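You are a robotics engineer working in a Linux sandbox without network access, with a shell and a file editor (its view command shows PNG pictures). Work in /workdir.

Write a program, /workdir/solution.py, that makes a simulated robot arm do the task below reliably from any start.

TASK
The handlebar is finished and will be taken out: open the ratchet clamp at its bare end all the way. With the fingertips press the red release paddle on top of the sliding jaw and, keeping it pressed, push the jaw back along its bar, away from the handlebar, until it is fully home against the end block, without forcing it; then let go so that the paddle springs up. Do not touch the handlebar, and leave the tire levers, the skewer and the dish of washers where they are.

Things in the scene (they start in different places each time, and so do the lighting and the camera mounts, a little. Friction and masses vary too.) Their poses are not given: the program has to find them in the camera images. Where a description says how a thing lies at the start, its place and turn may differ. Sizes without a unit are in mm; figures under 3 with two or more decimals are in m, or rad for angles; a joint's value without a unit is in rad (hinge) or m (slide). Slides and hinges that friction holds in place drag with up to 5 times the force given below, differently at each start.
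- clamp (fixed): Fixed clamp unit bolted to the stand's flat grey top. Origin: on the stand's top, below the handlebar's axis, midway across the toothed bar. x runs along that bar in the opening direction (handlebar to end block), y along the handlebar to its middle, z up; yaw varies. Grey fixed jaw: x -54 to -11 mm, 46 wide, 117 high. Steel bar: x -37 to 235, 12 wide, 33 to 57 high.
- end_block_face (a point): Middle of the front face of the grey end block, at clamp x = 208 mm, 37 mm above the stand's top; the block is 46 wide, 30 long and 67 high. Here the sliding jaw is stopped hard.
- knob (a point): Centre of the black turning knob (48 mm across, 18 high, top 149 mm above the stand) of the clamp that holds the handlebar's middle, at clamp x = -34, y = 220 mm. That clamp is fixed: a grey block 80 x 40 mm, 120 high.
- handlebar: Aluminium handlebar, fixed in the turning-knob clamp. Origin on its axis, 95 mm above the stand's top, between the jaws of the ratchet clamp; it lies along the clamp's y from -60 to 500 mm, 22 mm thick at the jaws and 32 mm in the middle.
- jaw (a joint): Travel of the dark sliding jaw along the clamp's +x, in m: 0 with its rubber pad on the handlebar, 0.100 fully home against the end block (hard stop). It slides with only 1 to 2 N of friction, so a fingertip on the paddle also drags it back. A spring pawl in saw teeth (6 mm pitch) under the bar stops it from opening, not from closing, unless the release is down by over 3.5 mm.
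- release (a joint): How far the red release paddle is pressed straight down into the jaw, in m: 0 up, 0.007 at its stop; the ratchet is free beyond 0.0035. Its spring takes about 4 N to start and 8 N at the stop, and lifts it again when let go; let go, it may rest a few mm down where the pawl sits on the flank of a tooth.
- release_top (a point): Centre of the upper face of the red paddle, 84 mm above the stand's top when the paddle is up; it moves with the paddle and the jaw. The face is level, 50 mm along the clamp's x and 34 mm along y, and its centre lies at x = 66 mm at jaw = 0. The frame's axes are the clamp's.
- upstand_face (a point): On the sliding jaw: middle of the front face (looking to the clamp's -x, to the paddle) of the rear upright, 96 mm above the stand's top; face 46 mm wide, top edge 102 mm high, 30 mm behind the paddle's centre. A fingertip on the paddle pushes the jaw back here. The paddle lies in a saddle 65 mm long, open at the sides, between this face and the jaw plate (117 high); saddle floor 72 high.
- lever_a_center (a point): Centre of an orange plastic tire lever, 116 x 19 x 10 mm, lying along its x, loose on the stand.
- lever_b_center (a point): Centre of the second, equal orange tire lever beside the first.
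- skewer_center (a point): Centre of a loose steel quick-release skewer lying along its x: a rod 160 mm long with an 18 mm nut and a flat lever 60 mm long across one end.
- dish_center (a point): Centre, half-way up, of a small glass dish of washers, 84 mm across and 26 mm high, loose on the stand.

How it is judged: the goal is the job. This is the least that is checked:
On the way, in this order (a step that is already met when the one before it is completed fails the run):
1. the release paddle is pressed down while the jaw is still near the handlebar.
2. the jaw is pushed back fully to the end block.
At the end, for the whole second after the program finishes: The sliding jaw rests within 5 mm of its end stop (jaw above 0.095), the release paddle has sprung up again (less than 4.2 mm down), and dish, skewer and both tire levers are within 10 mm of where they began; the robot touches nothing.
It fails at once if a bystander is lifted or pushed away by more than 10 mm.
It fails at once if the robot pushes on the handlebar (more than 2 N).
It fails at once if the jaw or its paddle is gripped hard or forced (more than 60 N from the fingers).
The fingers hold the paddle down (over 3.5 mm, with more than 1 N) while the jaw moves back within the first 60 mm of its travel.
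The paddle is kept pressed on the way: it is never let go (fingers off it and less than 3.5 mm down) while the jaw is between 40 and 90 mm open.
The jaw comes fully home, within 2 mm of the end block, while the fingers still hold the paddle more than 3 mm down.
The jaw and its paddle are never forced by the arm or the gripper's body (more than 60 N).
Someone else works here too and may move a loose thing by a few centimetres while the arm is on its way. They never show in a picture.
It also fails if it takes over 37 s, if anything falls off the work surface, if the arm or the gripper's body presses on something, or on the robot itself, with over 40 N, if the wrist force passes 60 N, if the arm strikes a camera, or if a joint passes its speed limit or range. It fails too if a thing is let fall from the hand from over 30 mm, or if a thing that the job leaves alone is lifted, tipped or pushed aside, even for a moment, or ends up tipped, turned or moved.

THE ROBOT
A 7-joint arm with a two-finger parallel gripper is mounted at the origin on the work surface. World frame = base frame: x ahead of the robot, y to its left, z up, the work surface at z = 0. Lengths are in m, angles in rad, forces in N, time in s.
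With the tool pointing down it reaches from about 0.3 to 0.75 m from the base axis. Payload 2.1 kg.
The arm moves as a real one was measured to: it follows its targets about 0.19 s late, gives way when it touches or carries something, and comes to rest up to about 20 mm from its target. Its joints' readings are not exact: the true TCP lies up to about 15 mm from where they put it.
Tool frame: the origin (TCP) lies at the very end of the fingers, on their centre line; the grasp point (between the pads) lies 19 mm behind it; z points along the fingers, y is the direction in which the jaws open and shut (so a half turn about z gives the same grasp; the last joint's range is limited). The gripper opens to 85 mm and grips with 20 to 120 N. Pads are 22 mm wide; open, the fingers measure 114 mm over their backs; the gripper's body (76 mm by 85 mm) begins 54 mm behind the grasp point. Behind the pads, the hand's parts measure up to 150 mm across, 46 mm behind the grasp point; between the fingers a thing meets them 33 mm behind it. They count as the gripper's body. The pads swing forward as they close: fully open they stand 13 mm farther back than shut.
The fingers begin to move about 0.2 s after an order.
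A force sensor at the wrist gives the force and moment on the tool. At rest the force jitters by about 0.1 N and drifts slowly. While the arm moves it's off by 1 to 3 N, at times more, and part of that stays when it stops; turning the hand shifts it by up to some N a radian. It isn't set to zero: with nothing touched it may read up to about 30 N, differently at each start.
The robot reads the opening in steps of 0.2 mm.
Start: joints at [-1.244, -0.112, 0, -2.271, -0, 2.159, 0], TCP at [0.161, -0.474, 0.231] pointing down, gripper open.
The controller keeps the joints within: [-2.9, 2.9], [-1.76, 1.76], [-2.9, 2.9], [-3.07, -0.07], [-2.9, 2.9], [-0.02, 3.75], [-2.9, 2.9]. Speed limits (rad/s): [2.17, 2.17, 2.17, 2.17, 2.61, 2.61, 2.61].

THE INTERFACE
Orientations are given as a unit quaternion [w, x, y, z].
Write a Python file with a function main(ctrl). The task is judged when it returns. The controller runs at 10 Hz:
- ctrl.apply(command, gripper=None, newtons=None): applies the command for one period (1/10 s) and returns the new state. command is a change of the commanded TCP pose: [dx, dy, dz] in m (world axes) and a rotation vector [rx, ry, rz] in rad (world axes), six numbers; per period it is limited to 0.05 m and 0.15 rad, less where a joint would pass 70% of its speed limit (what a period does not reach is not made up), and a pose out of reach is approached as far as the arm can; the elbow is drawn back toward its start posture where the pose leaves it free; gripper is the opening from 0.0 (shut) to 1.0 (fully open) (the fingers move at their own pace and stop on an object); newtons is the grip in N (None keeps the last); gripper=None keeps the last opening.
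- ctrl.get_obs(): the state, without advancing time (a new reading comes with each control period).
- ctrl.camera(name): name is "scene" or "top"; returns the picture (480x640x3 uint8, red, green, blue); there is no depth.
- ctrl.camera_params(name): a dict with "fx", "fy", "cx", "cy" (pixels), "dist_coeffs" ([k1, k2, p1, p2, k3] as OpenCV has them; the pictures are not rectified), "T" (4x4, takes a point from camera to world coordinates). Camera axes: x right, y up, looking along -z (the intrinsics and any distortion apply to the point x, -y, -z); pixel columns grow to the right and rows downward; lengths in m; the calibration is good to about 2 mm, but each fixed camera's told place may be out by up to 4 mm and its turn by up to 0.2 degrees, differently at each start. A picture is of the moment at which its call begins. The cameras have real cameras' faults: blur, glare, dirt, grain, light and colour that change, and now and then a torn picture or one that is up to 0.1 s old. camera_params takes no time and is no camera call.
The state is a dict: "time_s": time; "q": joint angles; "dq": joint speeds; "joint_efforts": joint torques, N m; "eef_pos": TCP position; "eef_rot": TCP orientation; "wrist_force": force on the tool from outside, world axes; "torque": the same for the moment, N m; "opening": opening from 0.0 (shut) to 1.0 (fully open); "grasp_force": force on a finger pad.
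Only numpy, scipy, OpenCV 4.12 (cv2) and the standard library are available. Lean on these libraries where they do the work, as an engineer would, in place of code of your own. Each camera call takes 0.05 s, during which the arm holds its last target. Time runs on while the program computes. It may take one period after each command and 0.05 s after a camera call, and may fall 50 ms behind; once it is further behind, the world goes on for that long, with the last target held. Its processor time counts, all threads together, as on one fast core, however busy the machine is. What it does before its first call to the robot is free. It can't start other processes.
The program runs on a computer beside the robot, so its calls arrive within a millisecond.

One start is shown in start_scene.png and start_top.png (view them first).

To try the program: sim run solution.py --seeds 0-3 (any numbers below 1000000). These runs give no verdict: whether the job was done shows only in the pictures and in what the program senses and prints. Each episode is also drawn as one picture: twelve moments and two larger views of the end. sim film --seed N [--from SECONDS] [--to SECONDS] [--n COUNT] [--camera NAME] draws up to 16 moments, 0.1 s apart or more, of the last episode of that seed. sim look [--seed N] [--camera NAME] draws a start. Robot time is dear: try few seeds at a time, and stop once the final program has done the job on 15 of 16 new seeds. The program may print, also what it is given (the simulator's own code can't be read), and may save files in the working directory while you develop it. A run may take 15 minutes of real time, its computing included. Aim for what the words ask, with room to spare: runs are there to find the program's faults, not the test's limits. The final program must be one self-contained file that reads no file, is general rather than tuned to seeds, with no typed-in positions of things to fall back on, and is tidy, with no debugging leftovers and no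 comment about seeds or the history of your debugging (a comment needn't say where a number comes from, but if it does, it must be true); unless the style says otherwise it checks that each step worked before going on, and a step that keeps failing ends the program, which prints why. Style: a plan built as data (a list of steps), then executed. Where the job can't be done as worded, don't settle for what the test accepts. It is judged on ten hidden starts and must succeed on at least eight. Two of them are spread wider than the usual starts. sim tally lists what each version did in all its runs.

View /workdir/start_scene.png

View /workdir/start_top.png

```bash
cd /workdir; ls -la; sim --help; sim run --help; sim look --help; sim film --help; nproc
```

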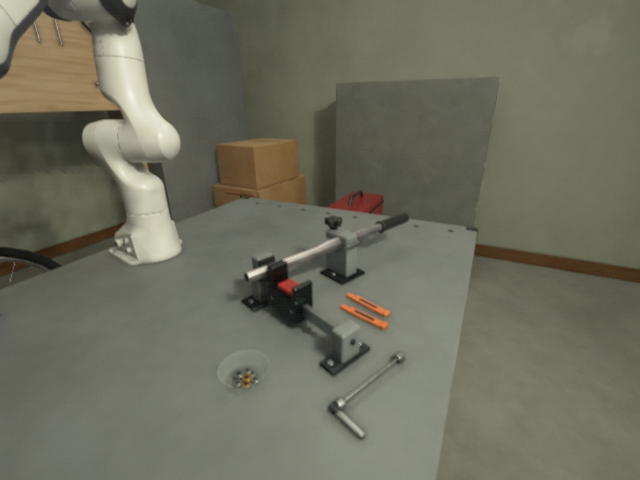

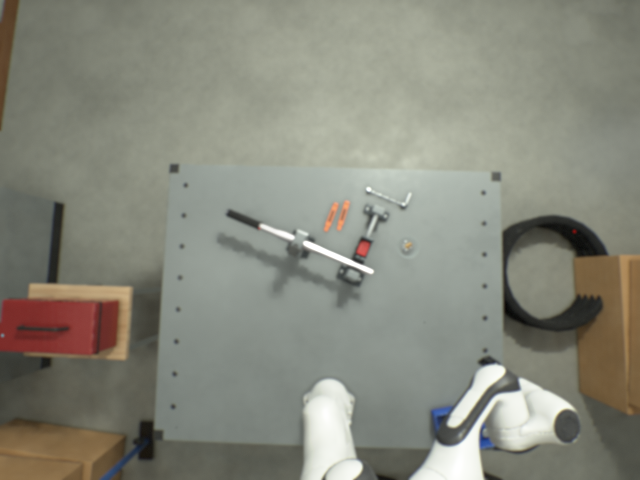

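```text
total 640
drwxr-xr-x  3 agent agent   4096 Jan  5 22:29 .
drwxr-xr-x 23 root  root    4096 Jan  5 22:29 ..
drwxr-xr-x  2 agent agent   4096 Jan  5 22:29 pics
-rw-r--r--  1 agent agent 352158 Jan  1  1970 start_scene.png
-rw-r--r--  1 agent agent 290764 Jan  1  1970 start_top.png
usage: sim [-h] {run,look,film,tally} ...

positional arguments:
  {run,look,film,tally}

options:
  -h, --help            show this help message and exit
usage: sim run [-h] [--seeds SEEDS] [--film] program

positional arguments:
  program

options:
  -h, --help     show this help message and exit
  --seeds SEEDS
  --film
usage: sim look [-h] [--seed SEED] [--camera CAMERA]

options:
  -h, --help       show this help message and exit
  --seed SEED
  --camera CAMERA
usage: sim film [-h] [--seed SEED] [--from START] [--to STOP] [--n N]
                [--camera CAMERA]

options:
  -h, --help       show this help message and exit
  --seed SEED
  --from START
  --to STOP
  --n N
  --camera CAMERA
4
```

```bash
cd /workdir; mkdir -p data; cat > grab.py <<'E'
import numpy as np, pickle, glob, os, time
def main(ctrl):
    d={n:[ctrl.camera(n) for _ in range(5)] for n in ("scene","top")}
    d['p']={n:ctrl.camera_params(n) for n in ("scene","top")}
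    d['obs']=ctrl.get_obs()
    f='data/g_%d.pkl'%int(abs(d['p']['top']['T'][0][3])*1e8)
    pickle.dump(d,open(f,'wb'))
    print(f); print(d['p']); print(d['obs'])
E
time sim run grab.py --seeds 0-3; ls data pics
```

```text
seed 0: ran (1.8 s)
  peaks (forces smoothed over 0.04 s; joint_speed as a share of its limit): {'wrist_N': 0.05, 'joint_speed': 0.0}
  printed:
    data/g_44087874.pkl
    {'scene': {'fx': 327.9555555555555, 'fy': 327.9555555555555, 'cx': 319.5, 'cy': 239.5, 'dist_coeffs': array([-0.0058,  0.0002,  0.    ,  0.    ,  0.    ]), 'T': array([[ 0.89167002, -0.20235149,  0.40494253,  0.85756946],
           [ 0.45268459,  0.3963789 , -0.79872425, -0.57826705],
           [ 0.00111237,  0.89550971,  0.44504058,  0.43880141],
           [ 0.        ,  0.        ,  0.        ,  1.        ]])}, 'top': {'fx': 334.2857142857143, 'fy': 334.2857142857143, 'cx': 321.5, 'cy': 245.49999999999997, 'dist_coeffs': array([-0.0298,  0.    ,  0.    ,  0.    ,  0.    ]), 'T': array([[-0.00592177,  0.99479261, -0.10174771,  0.44087874],
           [-0.99998011, -0.00567035,  0.00276009,  0.02409134],
           [ 0.00216877,  0.10176203,  0.99480641,  1.2400769 ],
           [ 0.        ,  0.        ,  0.        ,  1.        ]])}}
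    {'time_s': 0.5, 'q': array([-1.24400466e+00, -1.03683928e-01,  1.42549926e-05, -2.27009569e+00,
           -1.28088135e-06,  2.15931908e+00,  1.01382987e-05]), 'dq': array([-4.74537480e-04, -1.74899065e-03,  2.45813133e-04, -5.71307265e-04,
           -7.61215294e-05,  1.36546588e-03,  2.24698345e-03]), 'joint_efforts': array([-1.22437630e-02, -2.74405334e+01, -1.15429615e-01,  2.29735854e+01,
            5.79579756e-01,  2.62300039e+00, -6.86175817e-02]), 'eef_pos': array([ 0.16035566, -0.47308278,  0.22768722]), 'eef_rot': array([-0.00206525,  0.81270968, -0.58265805, -0.00288292]), 'wrist_force': array([  3.33360876,   6.35468718, -10.67995825]), 'torque': array([ 0.19759683, -0.0086638 ,  0.07895049]), 'grasp_force': 0.0, 'opening': 1.0001170960187353}
seed 1: ran (1.8 s)
  peaks (forces smoothed over 0.04 s; joint_speed as a share of its limit): {'wrist_N': 0.05, 'joint_speed': 0.0}
  printed:
    data/g_42584627.pkl
    {'scene': {'fx': 327.9555555555555, 'fy': 327.9555555555555, 'cx': 319.5, 'cy': 239.5, 'dist_coeffs': array([-0.0058,  0.0002,  0.    ,  0.    ,  0.    ]), 'T': array([[ 0.89667377, -0.18050974,  0.40421825,  0.85949765],
           [ 0.44262598,  0.34980673, -0.82566185, -0.60026501],
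           [ 0.00764174,  0.91926682,  0.39356082,  0.40234226],
           [ 0.        ,  0.        ,  0.        ,  1.        ]])}, 'top': {'fx': 334.2857142857143, 'fy': 334.2857142857143, 'cx': 321.5, 'cy': 245.49999999999997, 'dist_coeffs': array([-0.0298,  0.    ,  0.    ,  0.    ,  0.    ]), 'T': array([[-2.01490805e-02,  9.93616182e-01, -1.10999538e-01,
             4.25846274e-01],
           [-9.99795602e-01, -2.02092616e-02,  5.82999279e-04,
             3.39089224e-02],
           [-1.66394118e-03,  1.10988596e-01,  9.93820287e-01,
             1.26272429e+00],
           [ 0.00000000e+00,  0.00000000e+00,  0.00000000e+00,
             1.00000000e+00]])}}
    {'time_s': 0.5, 'q': array([-1.24400574e+00, -1.03672689e-01, -5.75534637e-06, -2.27007631e+00,
           -1.42757130e-07,  2.15933568e+00, -2.78293809e-05]), 'dq': array([-5.03939595e-04,  1.62827511e-03, -3.24618420e-04, -8.85969537e-04,
           -3.44600023e-04,  8.25939806e-04, -2.07164791e-05]), 'joint_efforts': array([-3.15521356e-03, -2.74315189e+01, -1.25846974e-01,  2.30048338e+01,
            5.59985662e-01,  2.62400937e+00, -7.19612785e-02]), 'eef_pos': array([ 0.16034991, -0.47309716,  0.22769175]), 'eef_rot': array([-0.00205936,  0.81271448, -0.58265143, -0.00287193]), 'wrist_force': array([ 1.02830349, -6.1276652 , -2.59859185]), 'torque': array([0.01010124, 0.00100904, 0.00862602]), 'grasp_force': 0.0, 'opening': 1.0001170960187353}
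seed 2: ran (1.8 s)
  peaks (forces smoothed over 0.04 s; joint_speed as a share of its limit): {'wrist_N': 0.05, 'joint_speed': 0.0}
  printed:
    data/g_43552238.pkl
    {'scene': {'fx': 327.9555555555555, 'fy': 327.9555555555555, 'cx': 319.5, 'cy': 239.5, 'dist_coeffs': array([-0.0058,  0.0002,  0.    ,  0.    ,  0.    ]), 'T': array([[ 0.88659631, -0.18460542,  0.42410826,  0.87751867],
           [ 0.46191558,  0.40114816, -0.79102095, -0.57372159],
           [-0.02410349,  0.89721847,  0.4409286 ,  0.4265536 ],
           [ 0.        ,  0.        ,  0.        ,  1.        ]])}, 'top': {'fx': 334.2857142857143, 'fy': 334.2857142857143, 'cx': 321.5, 'cy': 245.49999999999997, 'dist_coeffs': array([-0.0298,  0.    ,  0.    ,  0.    ,  0.    ]), 'T': array([[ 0.01487642,  0.9942889 , -0.10568009,  0.43552238],
           [-0.99953038,  0.01761959,  0.02507123,  0.05182069],
           [ 0.02679009,  0.10525749,  0.99408408,  1.26579919],
           [ 0.        ,  0.        ,  0.        ,  1.        ]])}}
    {'time_s': 0.5, 'q': array([-1.24400809e+00, -1.03667629e-01,  3.64572700e-06, -2.27008825e+00,
           -3.39491341e-06,  2.15932464e+00,  7.25287069e-06]), 'dq': array([-1.37982470e-03,  5.71369926e-04,  9.69813829e-04, -7.58412562e-05,
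           -8.07148122e-04,  5.57996834e-04,  5.48819221e-04]), 'joint_efforts': array([ -0.0395577 , -27.44918769,  -0.10818072,  23.00239987,
             0.53733358,   2.62188287,  -0.09348389]), 'eef_pos': array([ 0.16034975, -0.47308798,  0.2276829 ]), 'eef_rot': array([-0.00206597,  0.81270678, -0.58266208, -0.00288443]), 'wrist_force': array([-0.34109761, -2.28078354, -9.2716762 ]), 'torque': array([ 0.04830118, -0.14062015,  0.04347271]), 'grasp_force': 0.0, 'opening': 1.0001170960187353}
seed 3: ran (1.8 s)
  peaks (forces smoothed over 0.04 s; joint_speed as a share of its limit): {'wrist_N': 0.05, 'joint_speed': 0.0}
  printed:
    data/g_44878482.pkl
    {'scene': {'fx': 327.9555555555555, 'fy': 327.9555555555555, 'cx': 319.5, 'cy': 239.5, 'dist_coeffs': array([-0.0058,  0.0002,  0.    ,  0.    ,  0.    ]), 'T': array([[ 0.88719457, -0.19814513,  0.41668249,  0.87609174],
           [ 0.46137028,  0.39042278, -0.79668533, -0.58961401],
           [-0.00482302,  0.89905982,  0.43779925,  0.42768371],
           [ 0.        ,  0.        ,  0.        ,  1.        ]])}, 'top': {'fx': 334.2857142857143, 'fy': 334.2857142857143, 'cx': 321.5, 'cy': 245.49999999999997, 'dist_coeffs': array([-0.0298,  0.    ,  0.    ,  0.    ,  0.    ]), 'T': array([[ 0.02329674,  0.99681416, -0.07628106,  0.44878482],
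           [-0.99968373,  0.02250495, -0.01122314,  0.03489793],
           [-0.00947068,  0.0765184 ,  0.99702319,  1.26713144],
           [ 0.        ,  0.        ,  0.        ,  1.        ]])}}
    {'time_s': 0.5, 'q': array([-1.24400843e+00, -1.03693048e-01, -5.84171860e-07, -2.27009647e+00,
            5.74576493e-06,  2.15932933e+00,  1.96639618e-06]), 'dq': array([ 7.55313291e-04, -9.13819184e-04,  4.11946680e-04, -4.24686841e-04,
            3.56484251e-04,  1.79378674e-05, -1.09803333e-04]), 'joint_efforts': array([-1.55885820e-03, -2.74302744e+01, -1.27154063e-01,  2.29886985e+01,
            5.54130263e-01,  2.64530511e+00, -6.19044721e-02]), 'eef_pos': array([ 0.1603494, -0.4730886,  0.2276923]), 'eef_rot': array([-0.00206287,  0.81270554, -0.58266387, -0.00287319]), 'wrist_force': array([2.99330748, 0.01130579, 0.25178382]), 'torque': array([ 0.016483  , -0.03129897,  0.00828178]), 'grasp_force': 0.0, 'opening': 1.0001170960187353}
4 run
data:
g_42584627.pkl
g_43552238.pkl
g_44087874.pkl
g_44878482.pkl

pics:

real	0m7.860s
user	0m0.028s
sys	0m0.004s
```

```bash
cd /workdir; sed -i "s/; print(d\['p'\]); print(d\['obs'\])//" grab.py; sim run grab.py --seeds 4-15 > log.txt; i=0; for f in data/g_44087874.pkl data/g_42584627.pkl data/g_43552238.pkl data/g_44878482.pkl $(grep -o 'data/g_.*pkl' log.txt); do mv $f data/s$i.pkl; i=$((i+1)); done; ls data
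cat > mos.py <<'E'
import pickle,numpy as np,cv2
for cam,(x0,x1,y0,y1),s in (('top',(200,460,150,330),1.7),('scene',(170,470,190,420),1.5)):
    t=[]
    for i in range(16):
        d=pickle.load(open(f'data/s{i}.pkl','rb'))
        t.append(cv2.resize(d[cam][0][y0:y1,x0:x1,::-1],None,fx=s,fy=s,interpolation=cv2.INTER_CUBIC))
    cv2.imwrite(f'm_{cam}.png',np.vstack([np.hstack(t[i:i+4]) for i in range(0,16,4)]))
d=pickle.load(open(f'data/s0.pkl','rb'))
a=np.median(d['scene'],0).astype(np.uint8)[200:390,230:420,::-1]
b=np.median(d['top'],0).astype(np.uint8)[185:300,285:400,::-1]
cv2.imwrite('z.png',np.hstack([cv2.resize(x,(900,900),interpolation=cv2.INTER_CUBIC) for x in (a,b)]))
E
python3 mos.py
```

View /workdir/m_top.png

View /workdir/m_scene.png

View /workdir/z.png

```text
s0.pkl
s1.pkl
s10.pkl
s11.pkl
s12.pkl
s13.pkl
s14.pkl
s15.pkl
s2.pkl
s3.pkl
s4.pkl
s5.pkl
s6.pkl
s7.pkl
s8.pkl
s9.pkl
```

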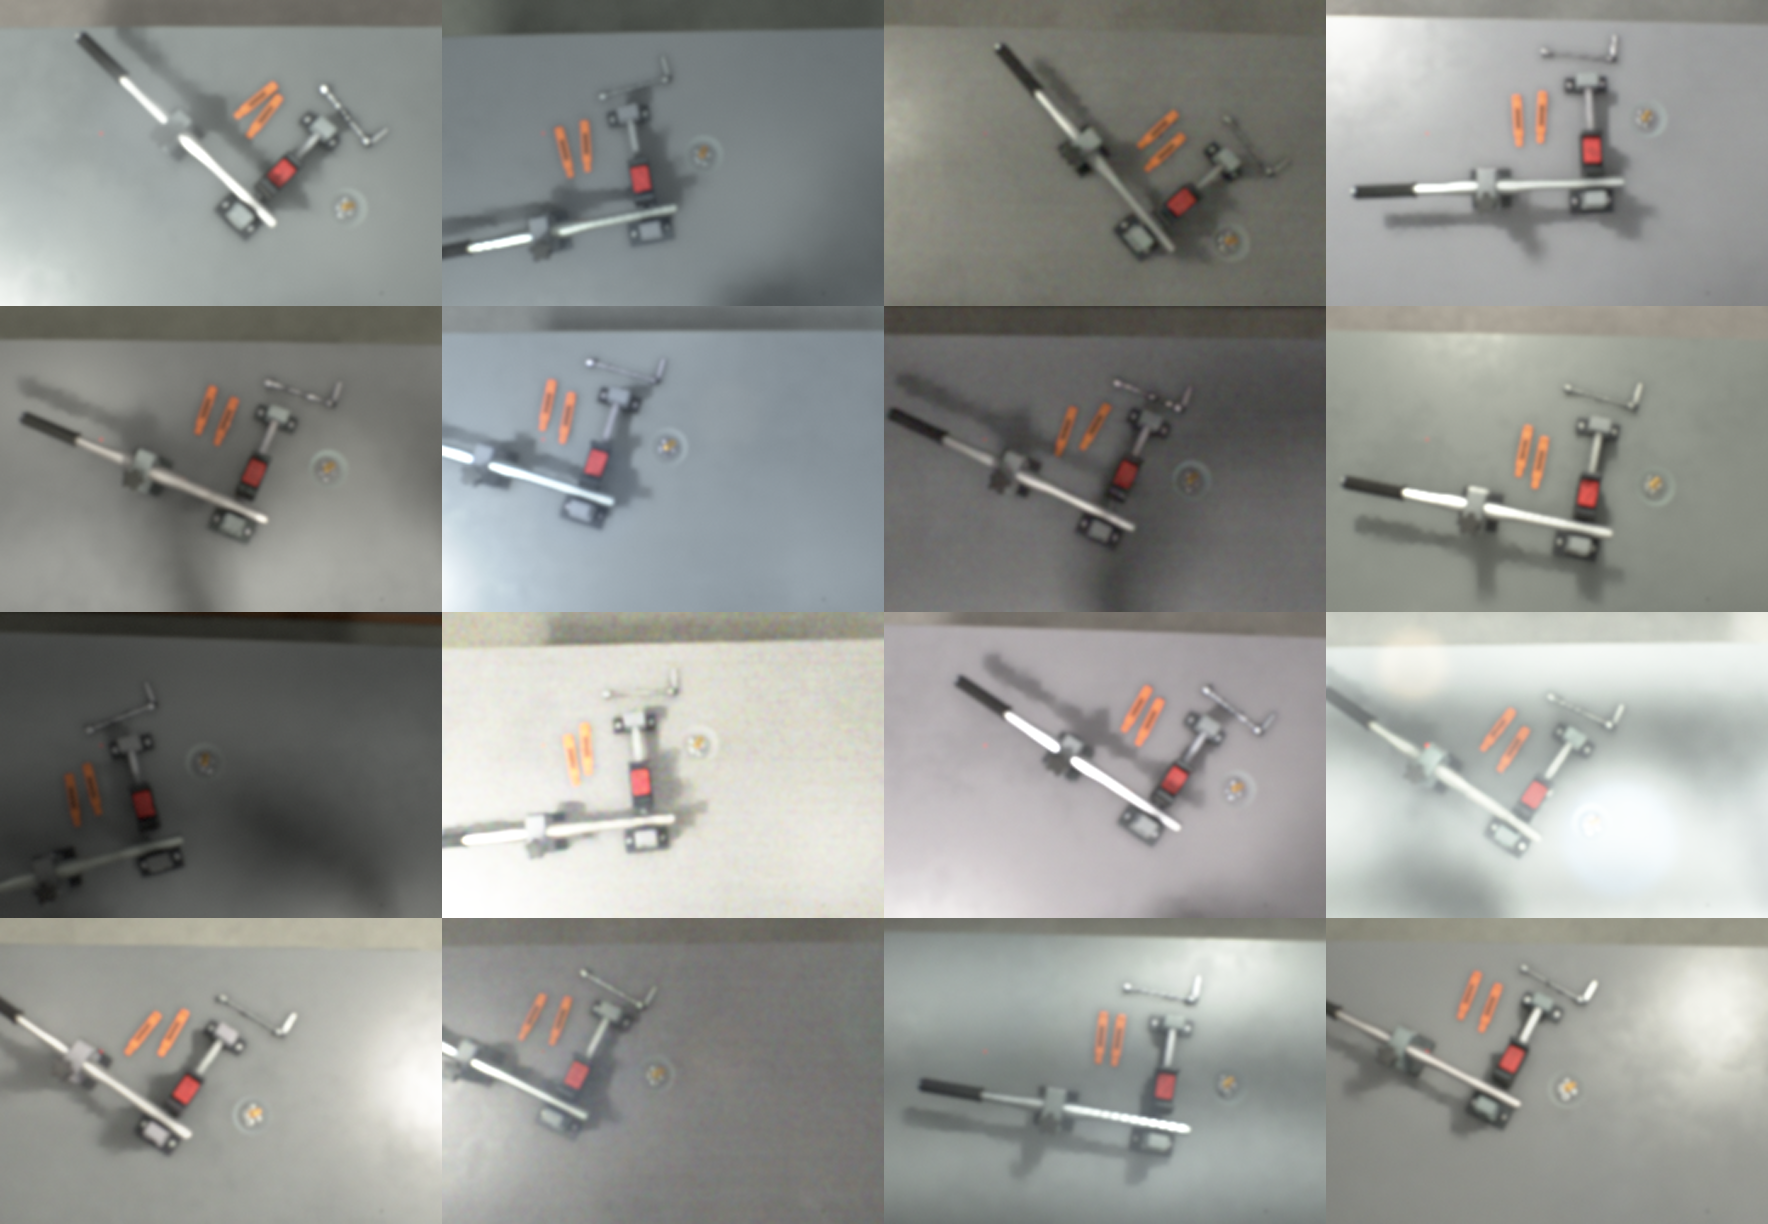

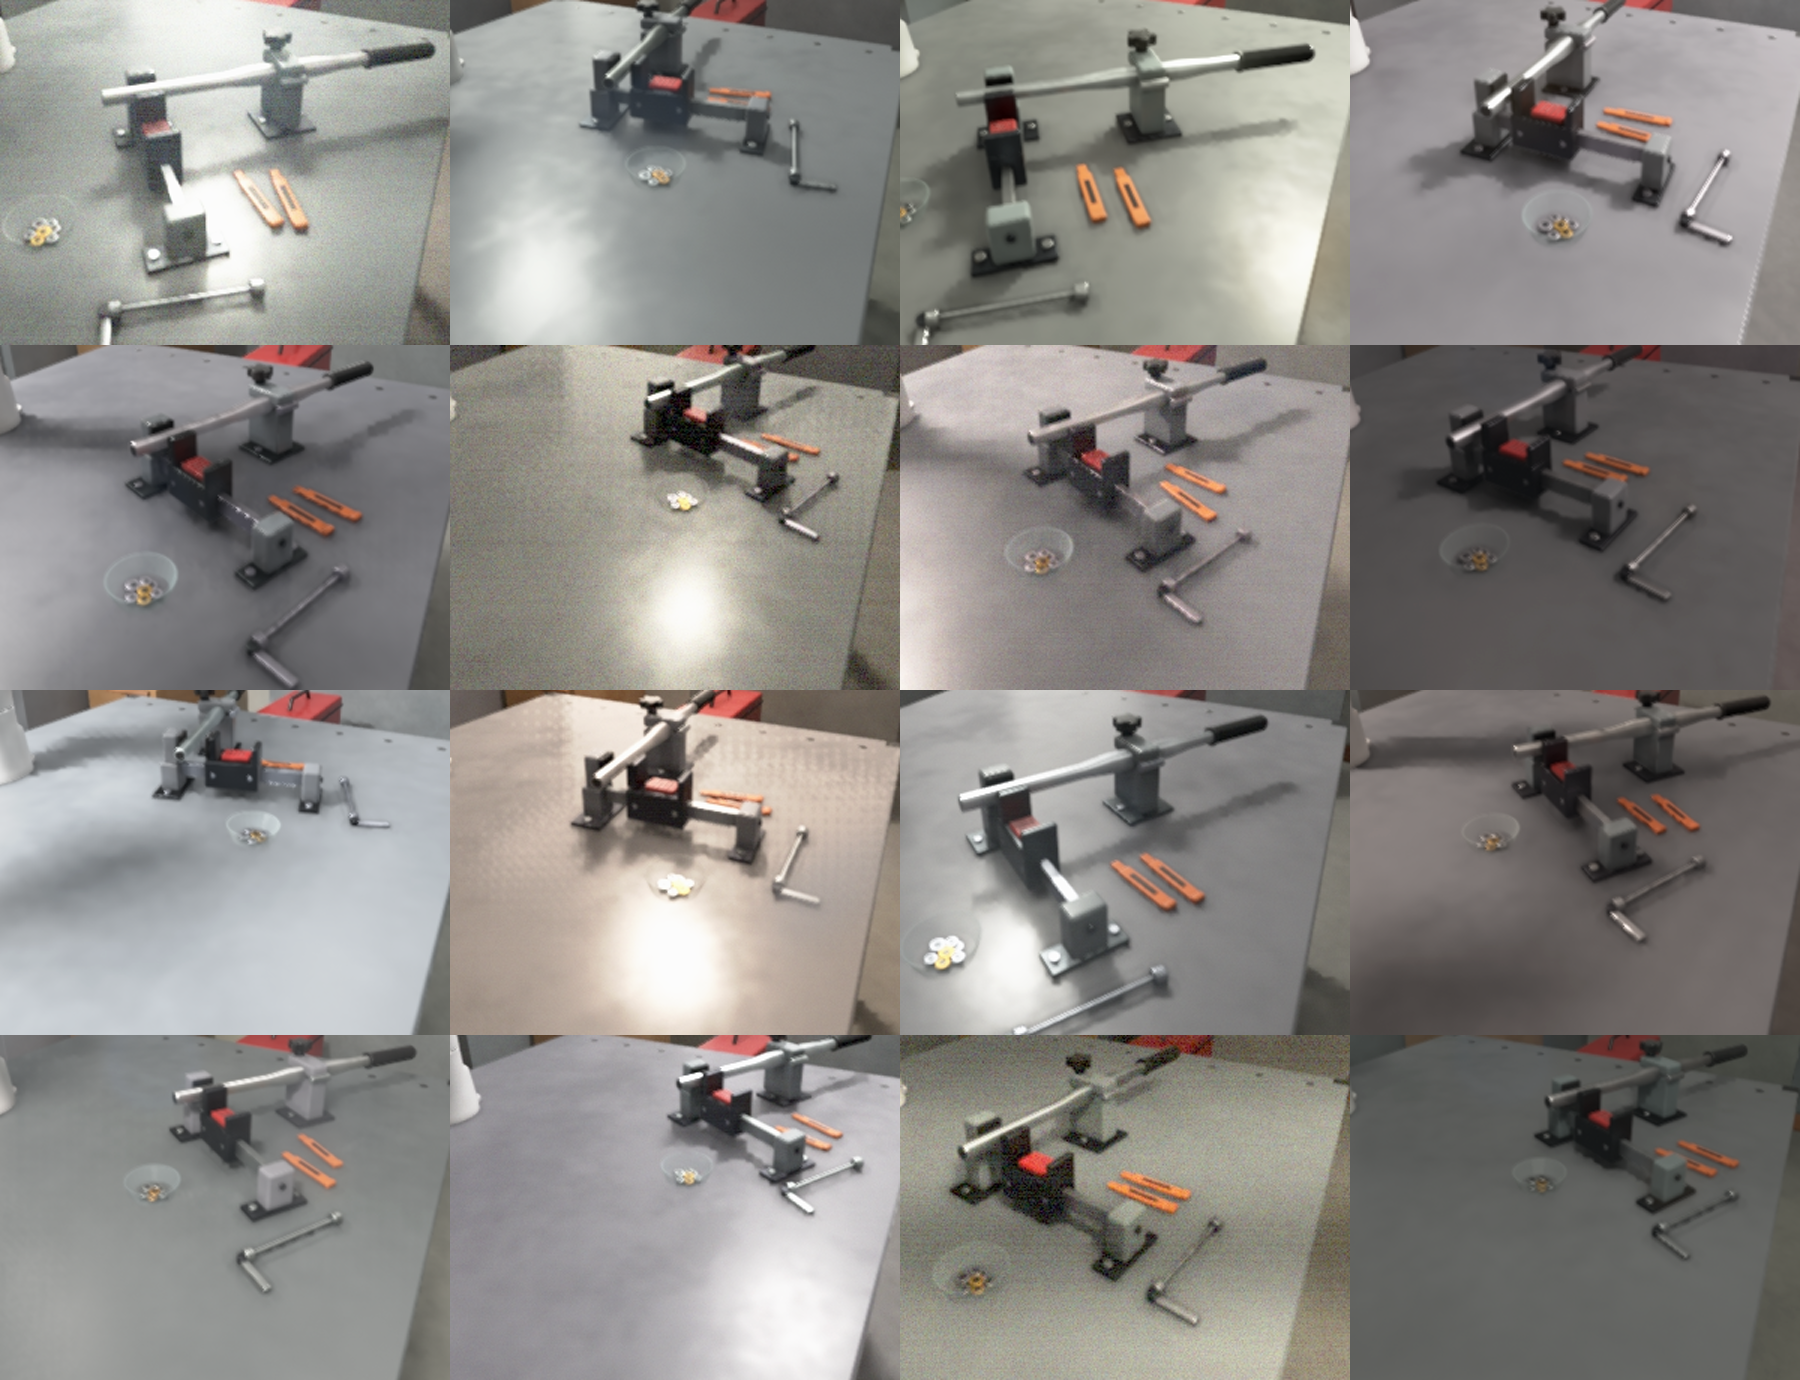

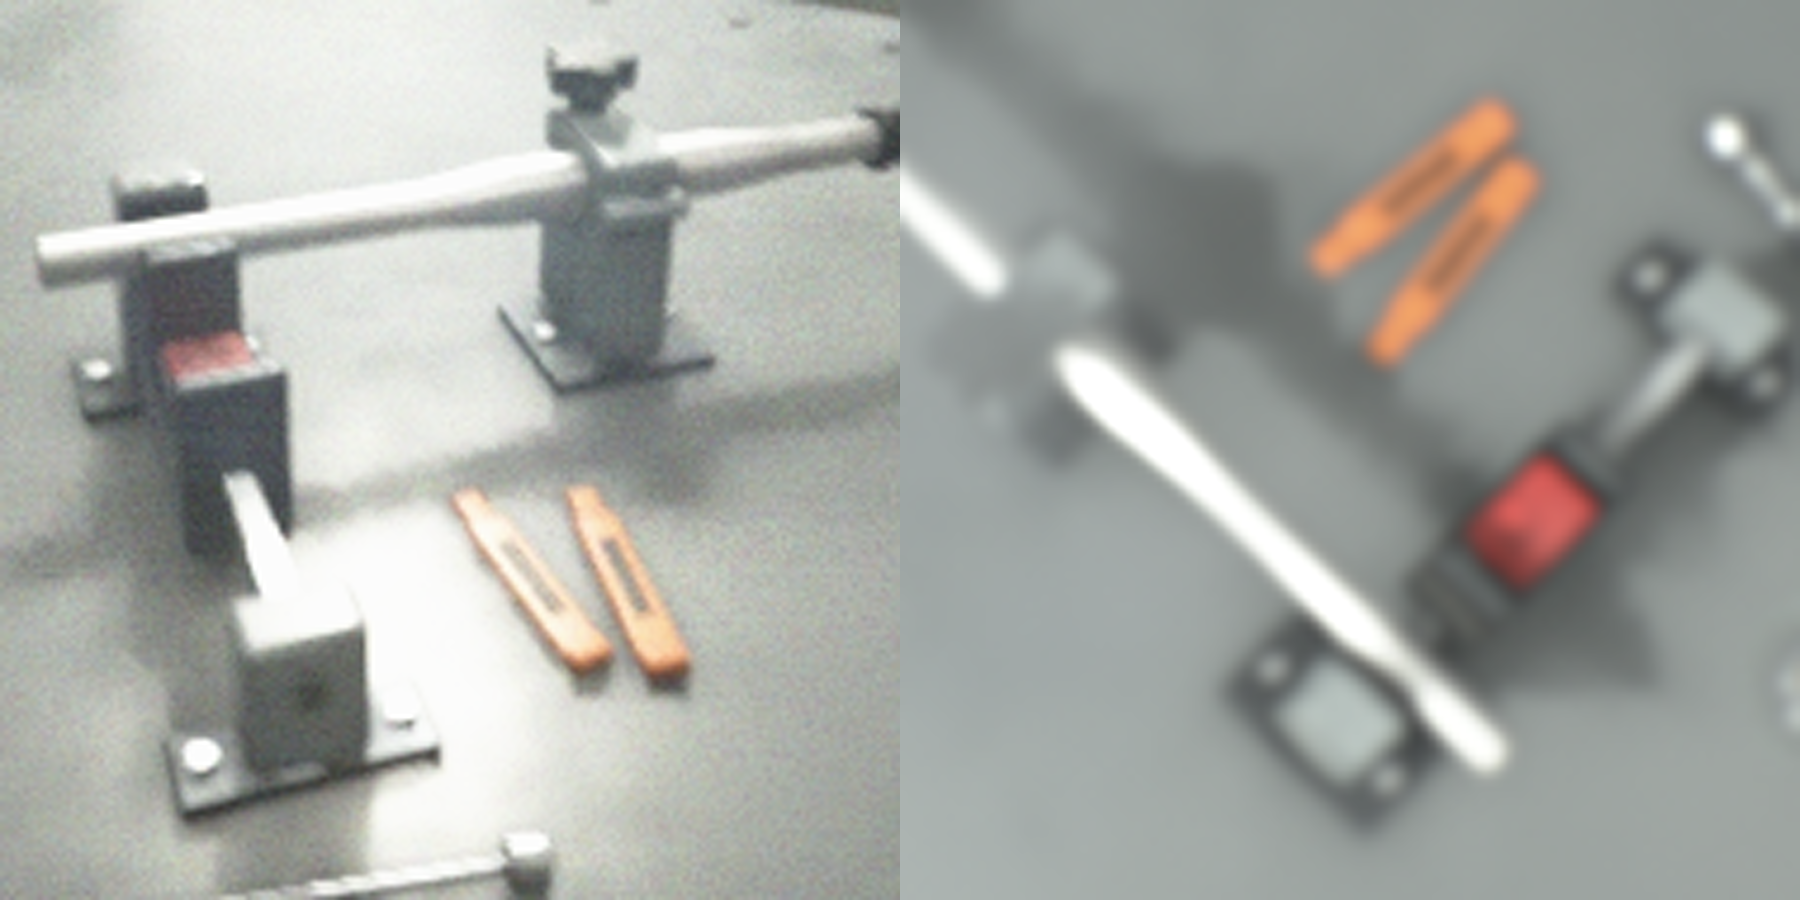

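```bash
cd /workdir; cat > vis.py <<'E'
import numpy as np, cv2
from scipy import ndimage, optimize
from scipy.spatial.transform import Rotation

PADDLE_X, PADDLE_Z = 0.066, 0.084
PADDLE_SIZE = (0.050, 0.034)
HANDLEBAR_Z = 0.095

class View:
    def __init__(self, frames, params):
        self.image = np.median(frames, axis=0).astype(np.float32)
        self.grey = self.image.mean(axis=2)
        self.params = params
    def project(self, points):
        p = self.params
        pose = np.asarray(p["T"])
        local = (np.asarray(points) - pose[:3, 3]) @ pose[:3, :3] * [1, -1, -1]
        x, y = local[..., 0] / local[..., 2], local[..., 1] / local[..., 2]
        k1, k2, p1, p2, k3 = p["dist_coeffs"]
        r2 = x * x + y * y
        gain = 1 + r2 * (k1 + r2 * (k2 + r2 * k3))
        u = x * gain + 2 * p1 * x * y + p2 * (r2 + 2 * x * x)
        v = y * gain + 2 * p2 * x * y + p1 * (r2 + 2 * y * y)
        return np.stack([p["fx"] * u + p["cx"], p["fy"] * v + p["cy"]], axis=-1)
    def sample(self, image, points):
        return cv2.remap(image, self.project(points).astype(np.float32), None, cv2.INTER_LINEAR, borderMode=cv2.BORDER_REPLICATE)

def turn(yaw):
    return Rotation.from_euler("z", yaw).as_matrix()

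def red_patches(view):
    cell = 0.002
    x, y = np.meshgrid(np.arange(0.2, 0.9, cell), np.arange(-0.55, 0.55, cell), indexing="ij")
    grid = np.stack([x, y, np.full_like(x, PADDLE_Z)], axis=-1)
    rgb = view.sample(view.image, grid)
    cast = np.median(rgb[::4, ::4], axis=(0, 1))
    r, g, b = np.moveaxis(rgb * cast.mean() / cast, 2, 0)
    redness = r - np.maximum(g, b) - 1.5*np.abs(g - b)
    labels, _ = ndimage.label(cv2.GaussianBlur(redness, (0, 0), 1.5) > 12)
    found = []
    for n, box in enumerate(ndimage.find_objects(labels), 1):
        blob = labels[box] == n
        level=np.percentile(redness[box][blob], 85)
        core = blob & (redness[box] > 0.5 * level)
        share = core.sum() * cell ** 2 / np.prod(PADDLE_SIZE)
        if 0.5 < share < 1.7:
            found.append((grid[box][core].mean(axis=0),share,level))
    return found

def ridge(view, centre, yaw, a, b, flank):
    line = np.linspace(a, b, 40)
    pts = np.stack([line - flank, line, line + flank]) @ turn(yaw).T + centre
    l, m, r = np.log(view.sample(view.grey, pts) + 10)
    return m - l, m - r

def score(view, paddle, yaw, jaw=0., smooth=False):
    origin = paddle - turn(yaw) @ [PADDLE_X + jaw, 0, PADDLE_Z]
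    out=[]
    for a,b,fl,sign in (((0,-.05,.095),(0,.19,.095),(.022,0,0),1),((0,.25,.095),(0,.37,.095),(.022,0,0),1),((0,.39,.095),(0,.49,.095),(.020,0,0),-1),((.125,0,.057),(.2,0,.057),(0,.014,0),1)):
        l,r=ridge(view,origin,yaw,a,b,np.array(fl))
        out.append((sign*(l+r)/2).mean() if smooth else np.minimum(sign*l,sign*r).mean())
    return np.array(out)

def locate(view):
    best=None
    for c,sh,lv in red_patches(view):
        yaws=np.radians(np.arange(-180,180,1.))
        s=np.array([score(view,c,y).sum() for y in yaws])
        y=yaws[s.argmax()]
        second=s[np.abs(yaws-y)>.15].max()
        r=optimize.minimize(lambda p:-score(view,c,p[0],p[1]).sum(),[y,0],method='Nelder-Mead',options=dict(initial_simplex=[[y,0],[y+.01,0],[y,.003]],xatol=2e-4,fatol=1e-3))
        print('  ',c.round(4),round(sh,2),round(lv),np.degrees([y,r.x[0]]).round(1),round(r.x[1]*1e3,1),score(view,c,*r.x).round(2),round(second,2))
        if best is None or r.fun<best[0]: best=(r.fun,c,r.x[0])
    return best[1],best[2]
E
cat > t.py <<'E'
from vis import *
import pickle,time,itertools
boxes=[(-54,-11,-23,23,0,117),(208,238,-23,23,0,67),(41,91,-17,17,84,84),(96,108,-23,23,20,102),(0,0,-60,500,95,95),(19,31,-23,23,20,117)]
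T=[];S=[]
for i in range(16):
    d=pickle.load(open(f'data/s{i}.pkl','rb'))
    t=time.time();v=View(d['top'],d['p']['top']);c,yaw=locate(v);dt=time.time()-t
    o=c-turn(yaw)@[.066,0,.084]; print(i,round(dt,2),'reach end',np.linalg.norm(o+turn(yaw)@[.223,0,0]).round(3))
    for cam,L,h in(('top',T,55),('scene',S,75)):
        v=View(d[cam],d['p'][cam]); m=v.project(o+turn(yaw)@[.1,0,.05]).round().astype(int)-h;k=450/(2*h)
        im=cv2.resize(v.image[m[1]:m[1]+2*h,m[0]:m[0]+2*h,::-1],(450,450),interpolation=cv2.INTER_CUBIC)
        im=np.clip(im*140/np.median(im),0,255).astype(np.uint8)
        for b in boxes:
            P=np.array(list(itertools.product(b[:2],b[2:4],b[4:])))/1e3
            u=((v.project(P@turn(yaw).T+o)-m+.5)*k-.5).round().astype(int)
            for a,bb in itertools.combinations(range(8),2):
                if a^bb in(1,2,4):cv2.line(im,tuple(map(int,u[a])),tuple(map(int,u[bb])),(0,255,0),1)
        L.append(im)
for n,t in(('top',T),('scene',S)):cv2.imwrite(f'm_{n}.png',np.vstack([np.hstack(t[i:i+4]) for i in range(0,16,4)]))
E
python3 t.py
```

View /workdir/m_scene.png

```text
   [ 0.5402 -0.1323  0.084 ] 1.04 112 [-41.  -44.5] 22.8 [0.52 0.39 0.52 0.22] 0.0
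0 0.17 reach end 0.696
   [0.5258 0.0515 0.084 ] 1.09 111 [11.   9.7] 6.8 [0.45 0.56 0.58 0.17] -0.03
   [0.5863 0.2109 0.084 ] 1.62 27 [-40.  -40.1] 0.6 [-0.02 -0.    0.18 -0.01] 0.01
   [0.5983 0.166  0.084 ] 1.62 27 [24.  28.2] -29.8 [-0.01 -0.07  0.17 -0.  ] -0.02
1 0.39 reach end 0.685
   [ 0.483  -0.1673  0.084 ] 1.15 78 [-47.  -48.5] 12.5 [0.4  0.57 0.75 0.2 ] 0.02
2 0.17 reach end 0.652
   [ 0.5692 -0.0738  0.084 ] 1.18 116 [4.  4.1] -0.1 [0.4  0.39 0.82 0.24] -0.0
   [0.6304 0.0833 0.084 ] 1.51 23 [3.  1.4] 9.9 [-0.   -0.01  0.06 -0.01] -0.01
   [0.6382 0.0337 0.084 ] 1.53 23 [22. 29.] -37.3 [-0.03  0.12 -0.01 -0.01] -0.03
3 0.4 reach end 0.728
   [ 0.5559 -0.0588  0.084 ] 1.14 72 [-20.  -21.9] 14.1 [0.58 0.33 0.68 0.27] -0.04
   [0.6675 0.0012 0.084 ] 1.56 23 [-9. -3.] -37.8 [-0.03  0.03  0.24 -0.  ] -0.01
   [0.6904 0.0451 0.084 ] 1.59 24 [ -9.  -14.7] 30.1 [-0.06  0.2  -0.    0.04] 0.02
4 0.38 reach end 0.711
   [0.563  0.1346 0.084 ] 1.0 107 [-18.  -17.8] -0.7 [0.51 0.32 0.42 0.16] -0.03
   [0.6595 0.1949 0.084 ] 1.56 40 [-32.  -31.4] -5.0 [-0.   -0.01  0.13  0.  ] -0.0
   [0.6879 0.236  0.084 ] 1.6 41 [-42.  -41.7] -3.6 [-0.01 -0.04 -0.    0.06] -0.0
5 0.38 reach end 0.718
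   [ 0.5524 -0.052   0.084 ] 1.11 64 [-21.  -24.6] 28.2 [0.72 0.28 0.76 0.33] -0.05
6 0.17 reach end 0.705
   [ 0.5066 -0.0688  0.084 ] 1.12 125 [-8.  -8.7] 1.3 [0.68 0.58 0.74 0.39] 0.0
   [0.5711 0.0321 0.084 ] 1.65 25 [-20.  -18.7] -13.4 [-0.02 -0.01 -0.   -0.  ] -0.05
   [0.5932 0.0663 0.084 ] 1.64 25 [15.  10.7] 10.2 [ 0.08 -0.01  0.03 -0.01] 0.01
7 0.4 reach end 0.668
   [0.4929 0.1446 0.084 ] 1.14 58 [19.  16.2] 21.2 [0.42 0.32 0.9  0.24] 0.01
8 0.16 reach end 0.671
   [0.5515 0.0452 0.084 ] 1.1 111 [6.  4.5] 13.2 [0.3  0.05 0.37 0.19] -0.02
9 0.18 reach end 0.71
   [ 0.5308 -0.1587  0.084 ] 1.1 101 [-30.  -32.2] 13.5 [0.47 0.41 0.77 0.31] 0.06
   [ 0.6535 -0.104   0.084 ] 1.52 28 [145.  144.1] 6.6 [-0.02 -0.01  0.07 -0.03] -0.02
   [ 0.6798 -0.0755  0.084 ] 1.54 27 [168. 168.] 3.0 [ 0.   -0.    0.06 -0.02] 0.01
10 0.39 reach end 0.707
   [0.5158 0.0402 0.084 ] 0.98 77 [-34.  -34.7] 2.2 [0.3  0.23 0.24 0.31] -0.03
   [0.6029 0.091  0.084 ] 1.18 30 [-8.  -7.6] -0.3 [-0.08  0.03  0.03 -0.02] -0.05
11 0.25 reach end 0.647
   [0.5397 0.0667 0.084 ] 1.13 122 [-33. -34.] 7.8 [0.54 0.39 0.77 0.4 ] -0.05
   [0.6607 0.0948 0.084 ] 1.49 26 [-21.  -17.6] -24.6 [-0.   -0.04  0.31 -0.  ] -0.02
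   [0.6576 0.1589 0.084 ] 1.51 27 [-30. -26.] -30.5 [-0.    0.    0.14 -0.  ] 0.02
12 0.4 reach end 0.67
   [0.5679 0.1845 0.084 ] 0.96 68 [-26.  -26.4] 0.7 [0.45 0.3  0.21 0.33] -0.01
   [0.6856 0.2196 0.084 ] 1.43 24 [-21.  -22.8] 9.7 [-0.01  0.04 -0.01  0.03] 0.0
   [0.6951 0.2787 0.084 ] 1.4 23 [-24.  -24.2] 2.5 [ 0.01  0.01 -0.01  0.  ] -0.02
13 0.4 reach end 0.718
   [ 0.5277 -0.1307  0.084 ] 0.99 99 [-6.  -7.4] 9.7 [0.61 0.2  0.57 0.33] -0.04
   [ 0.6231 -0.0305  0.084 ] 1.49 36 [176.  174.5] 9.6 [ 0.03 -0.    0.03 -0.  ] -0.01
   [0.6278 0.0048 0.084 ] 1.5 34 [175.  173.6] 9.1 [ 0.03 -0.    0.02 -0.01] -0.02
14 0.36 reach end 0.7
   [0.5911 0.0914 0.084 ] 1.15 107 [-24.  -25.4] 10.8 [0.5  0.23 0.69 0.61] 0.0
   [0.7022 0.1404 0.084 ] 1.65 35 [-13.   -7.4] -37.9 [-0.01 -0.04  0.27 -0.  ] 0.12
   [0.7284 0.1856 0.084 ] 1.65 35 [-22.  -22.9] 3.8 [-0.01 -0.01  0.15 -0.01] 0.01
15 0.38 reach end 0.733
```

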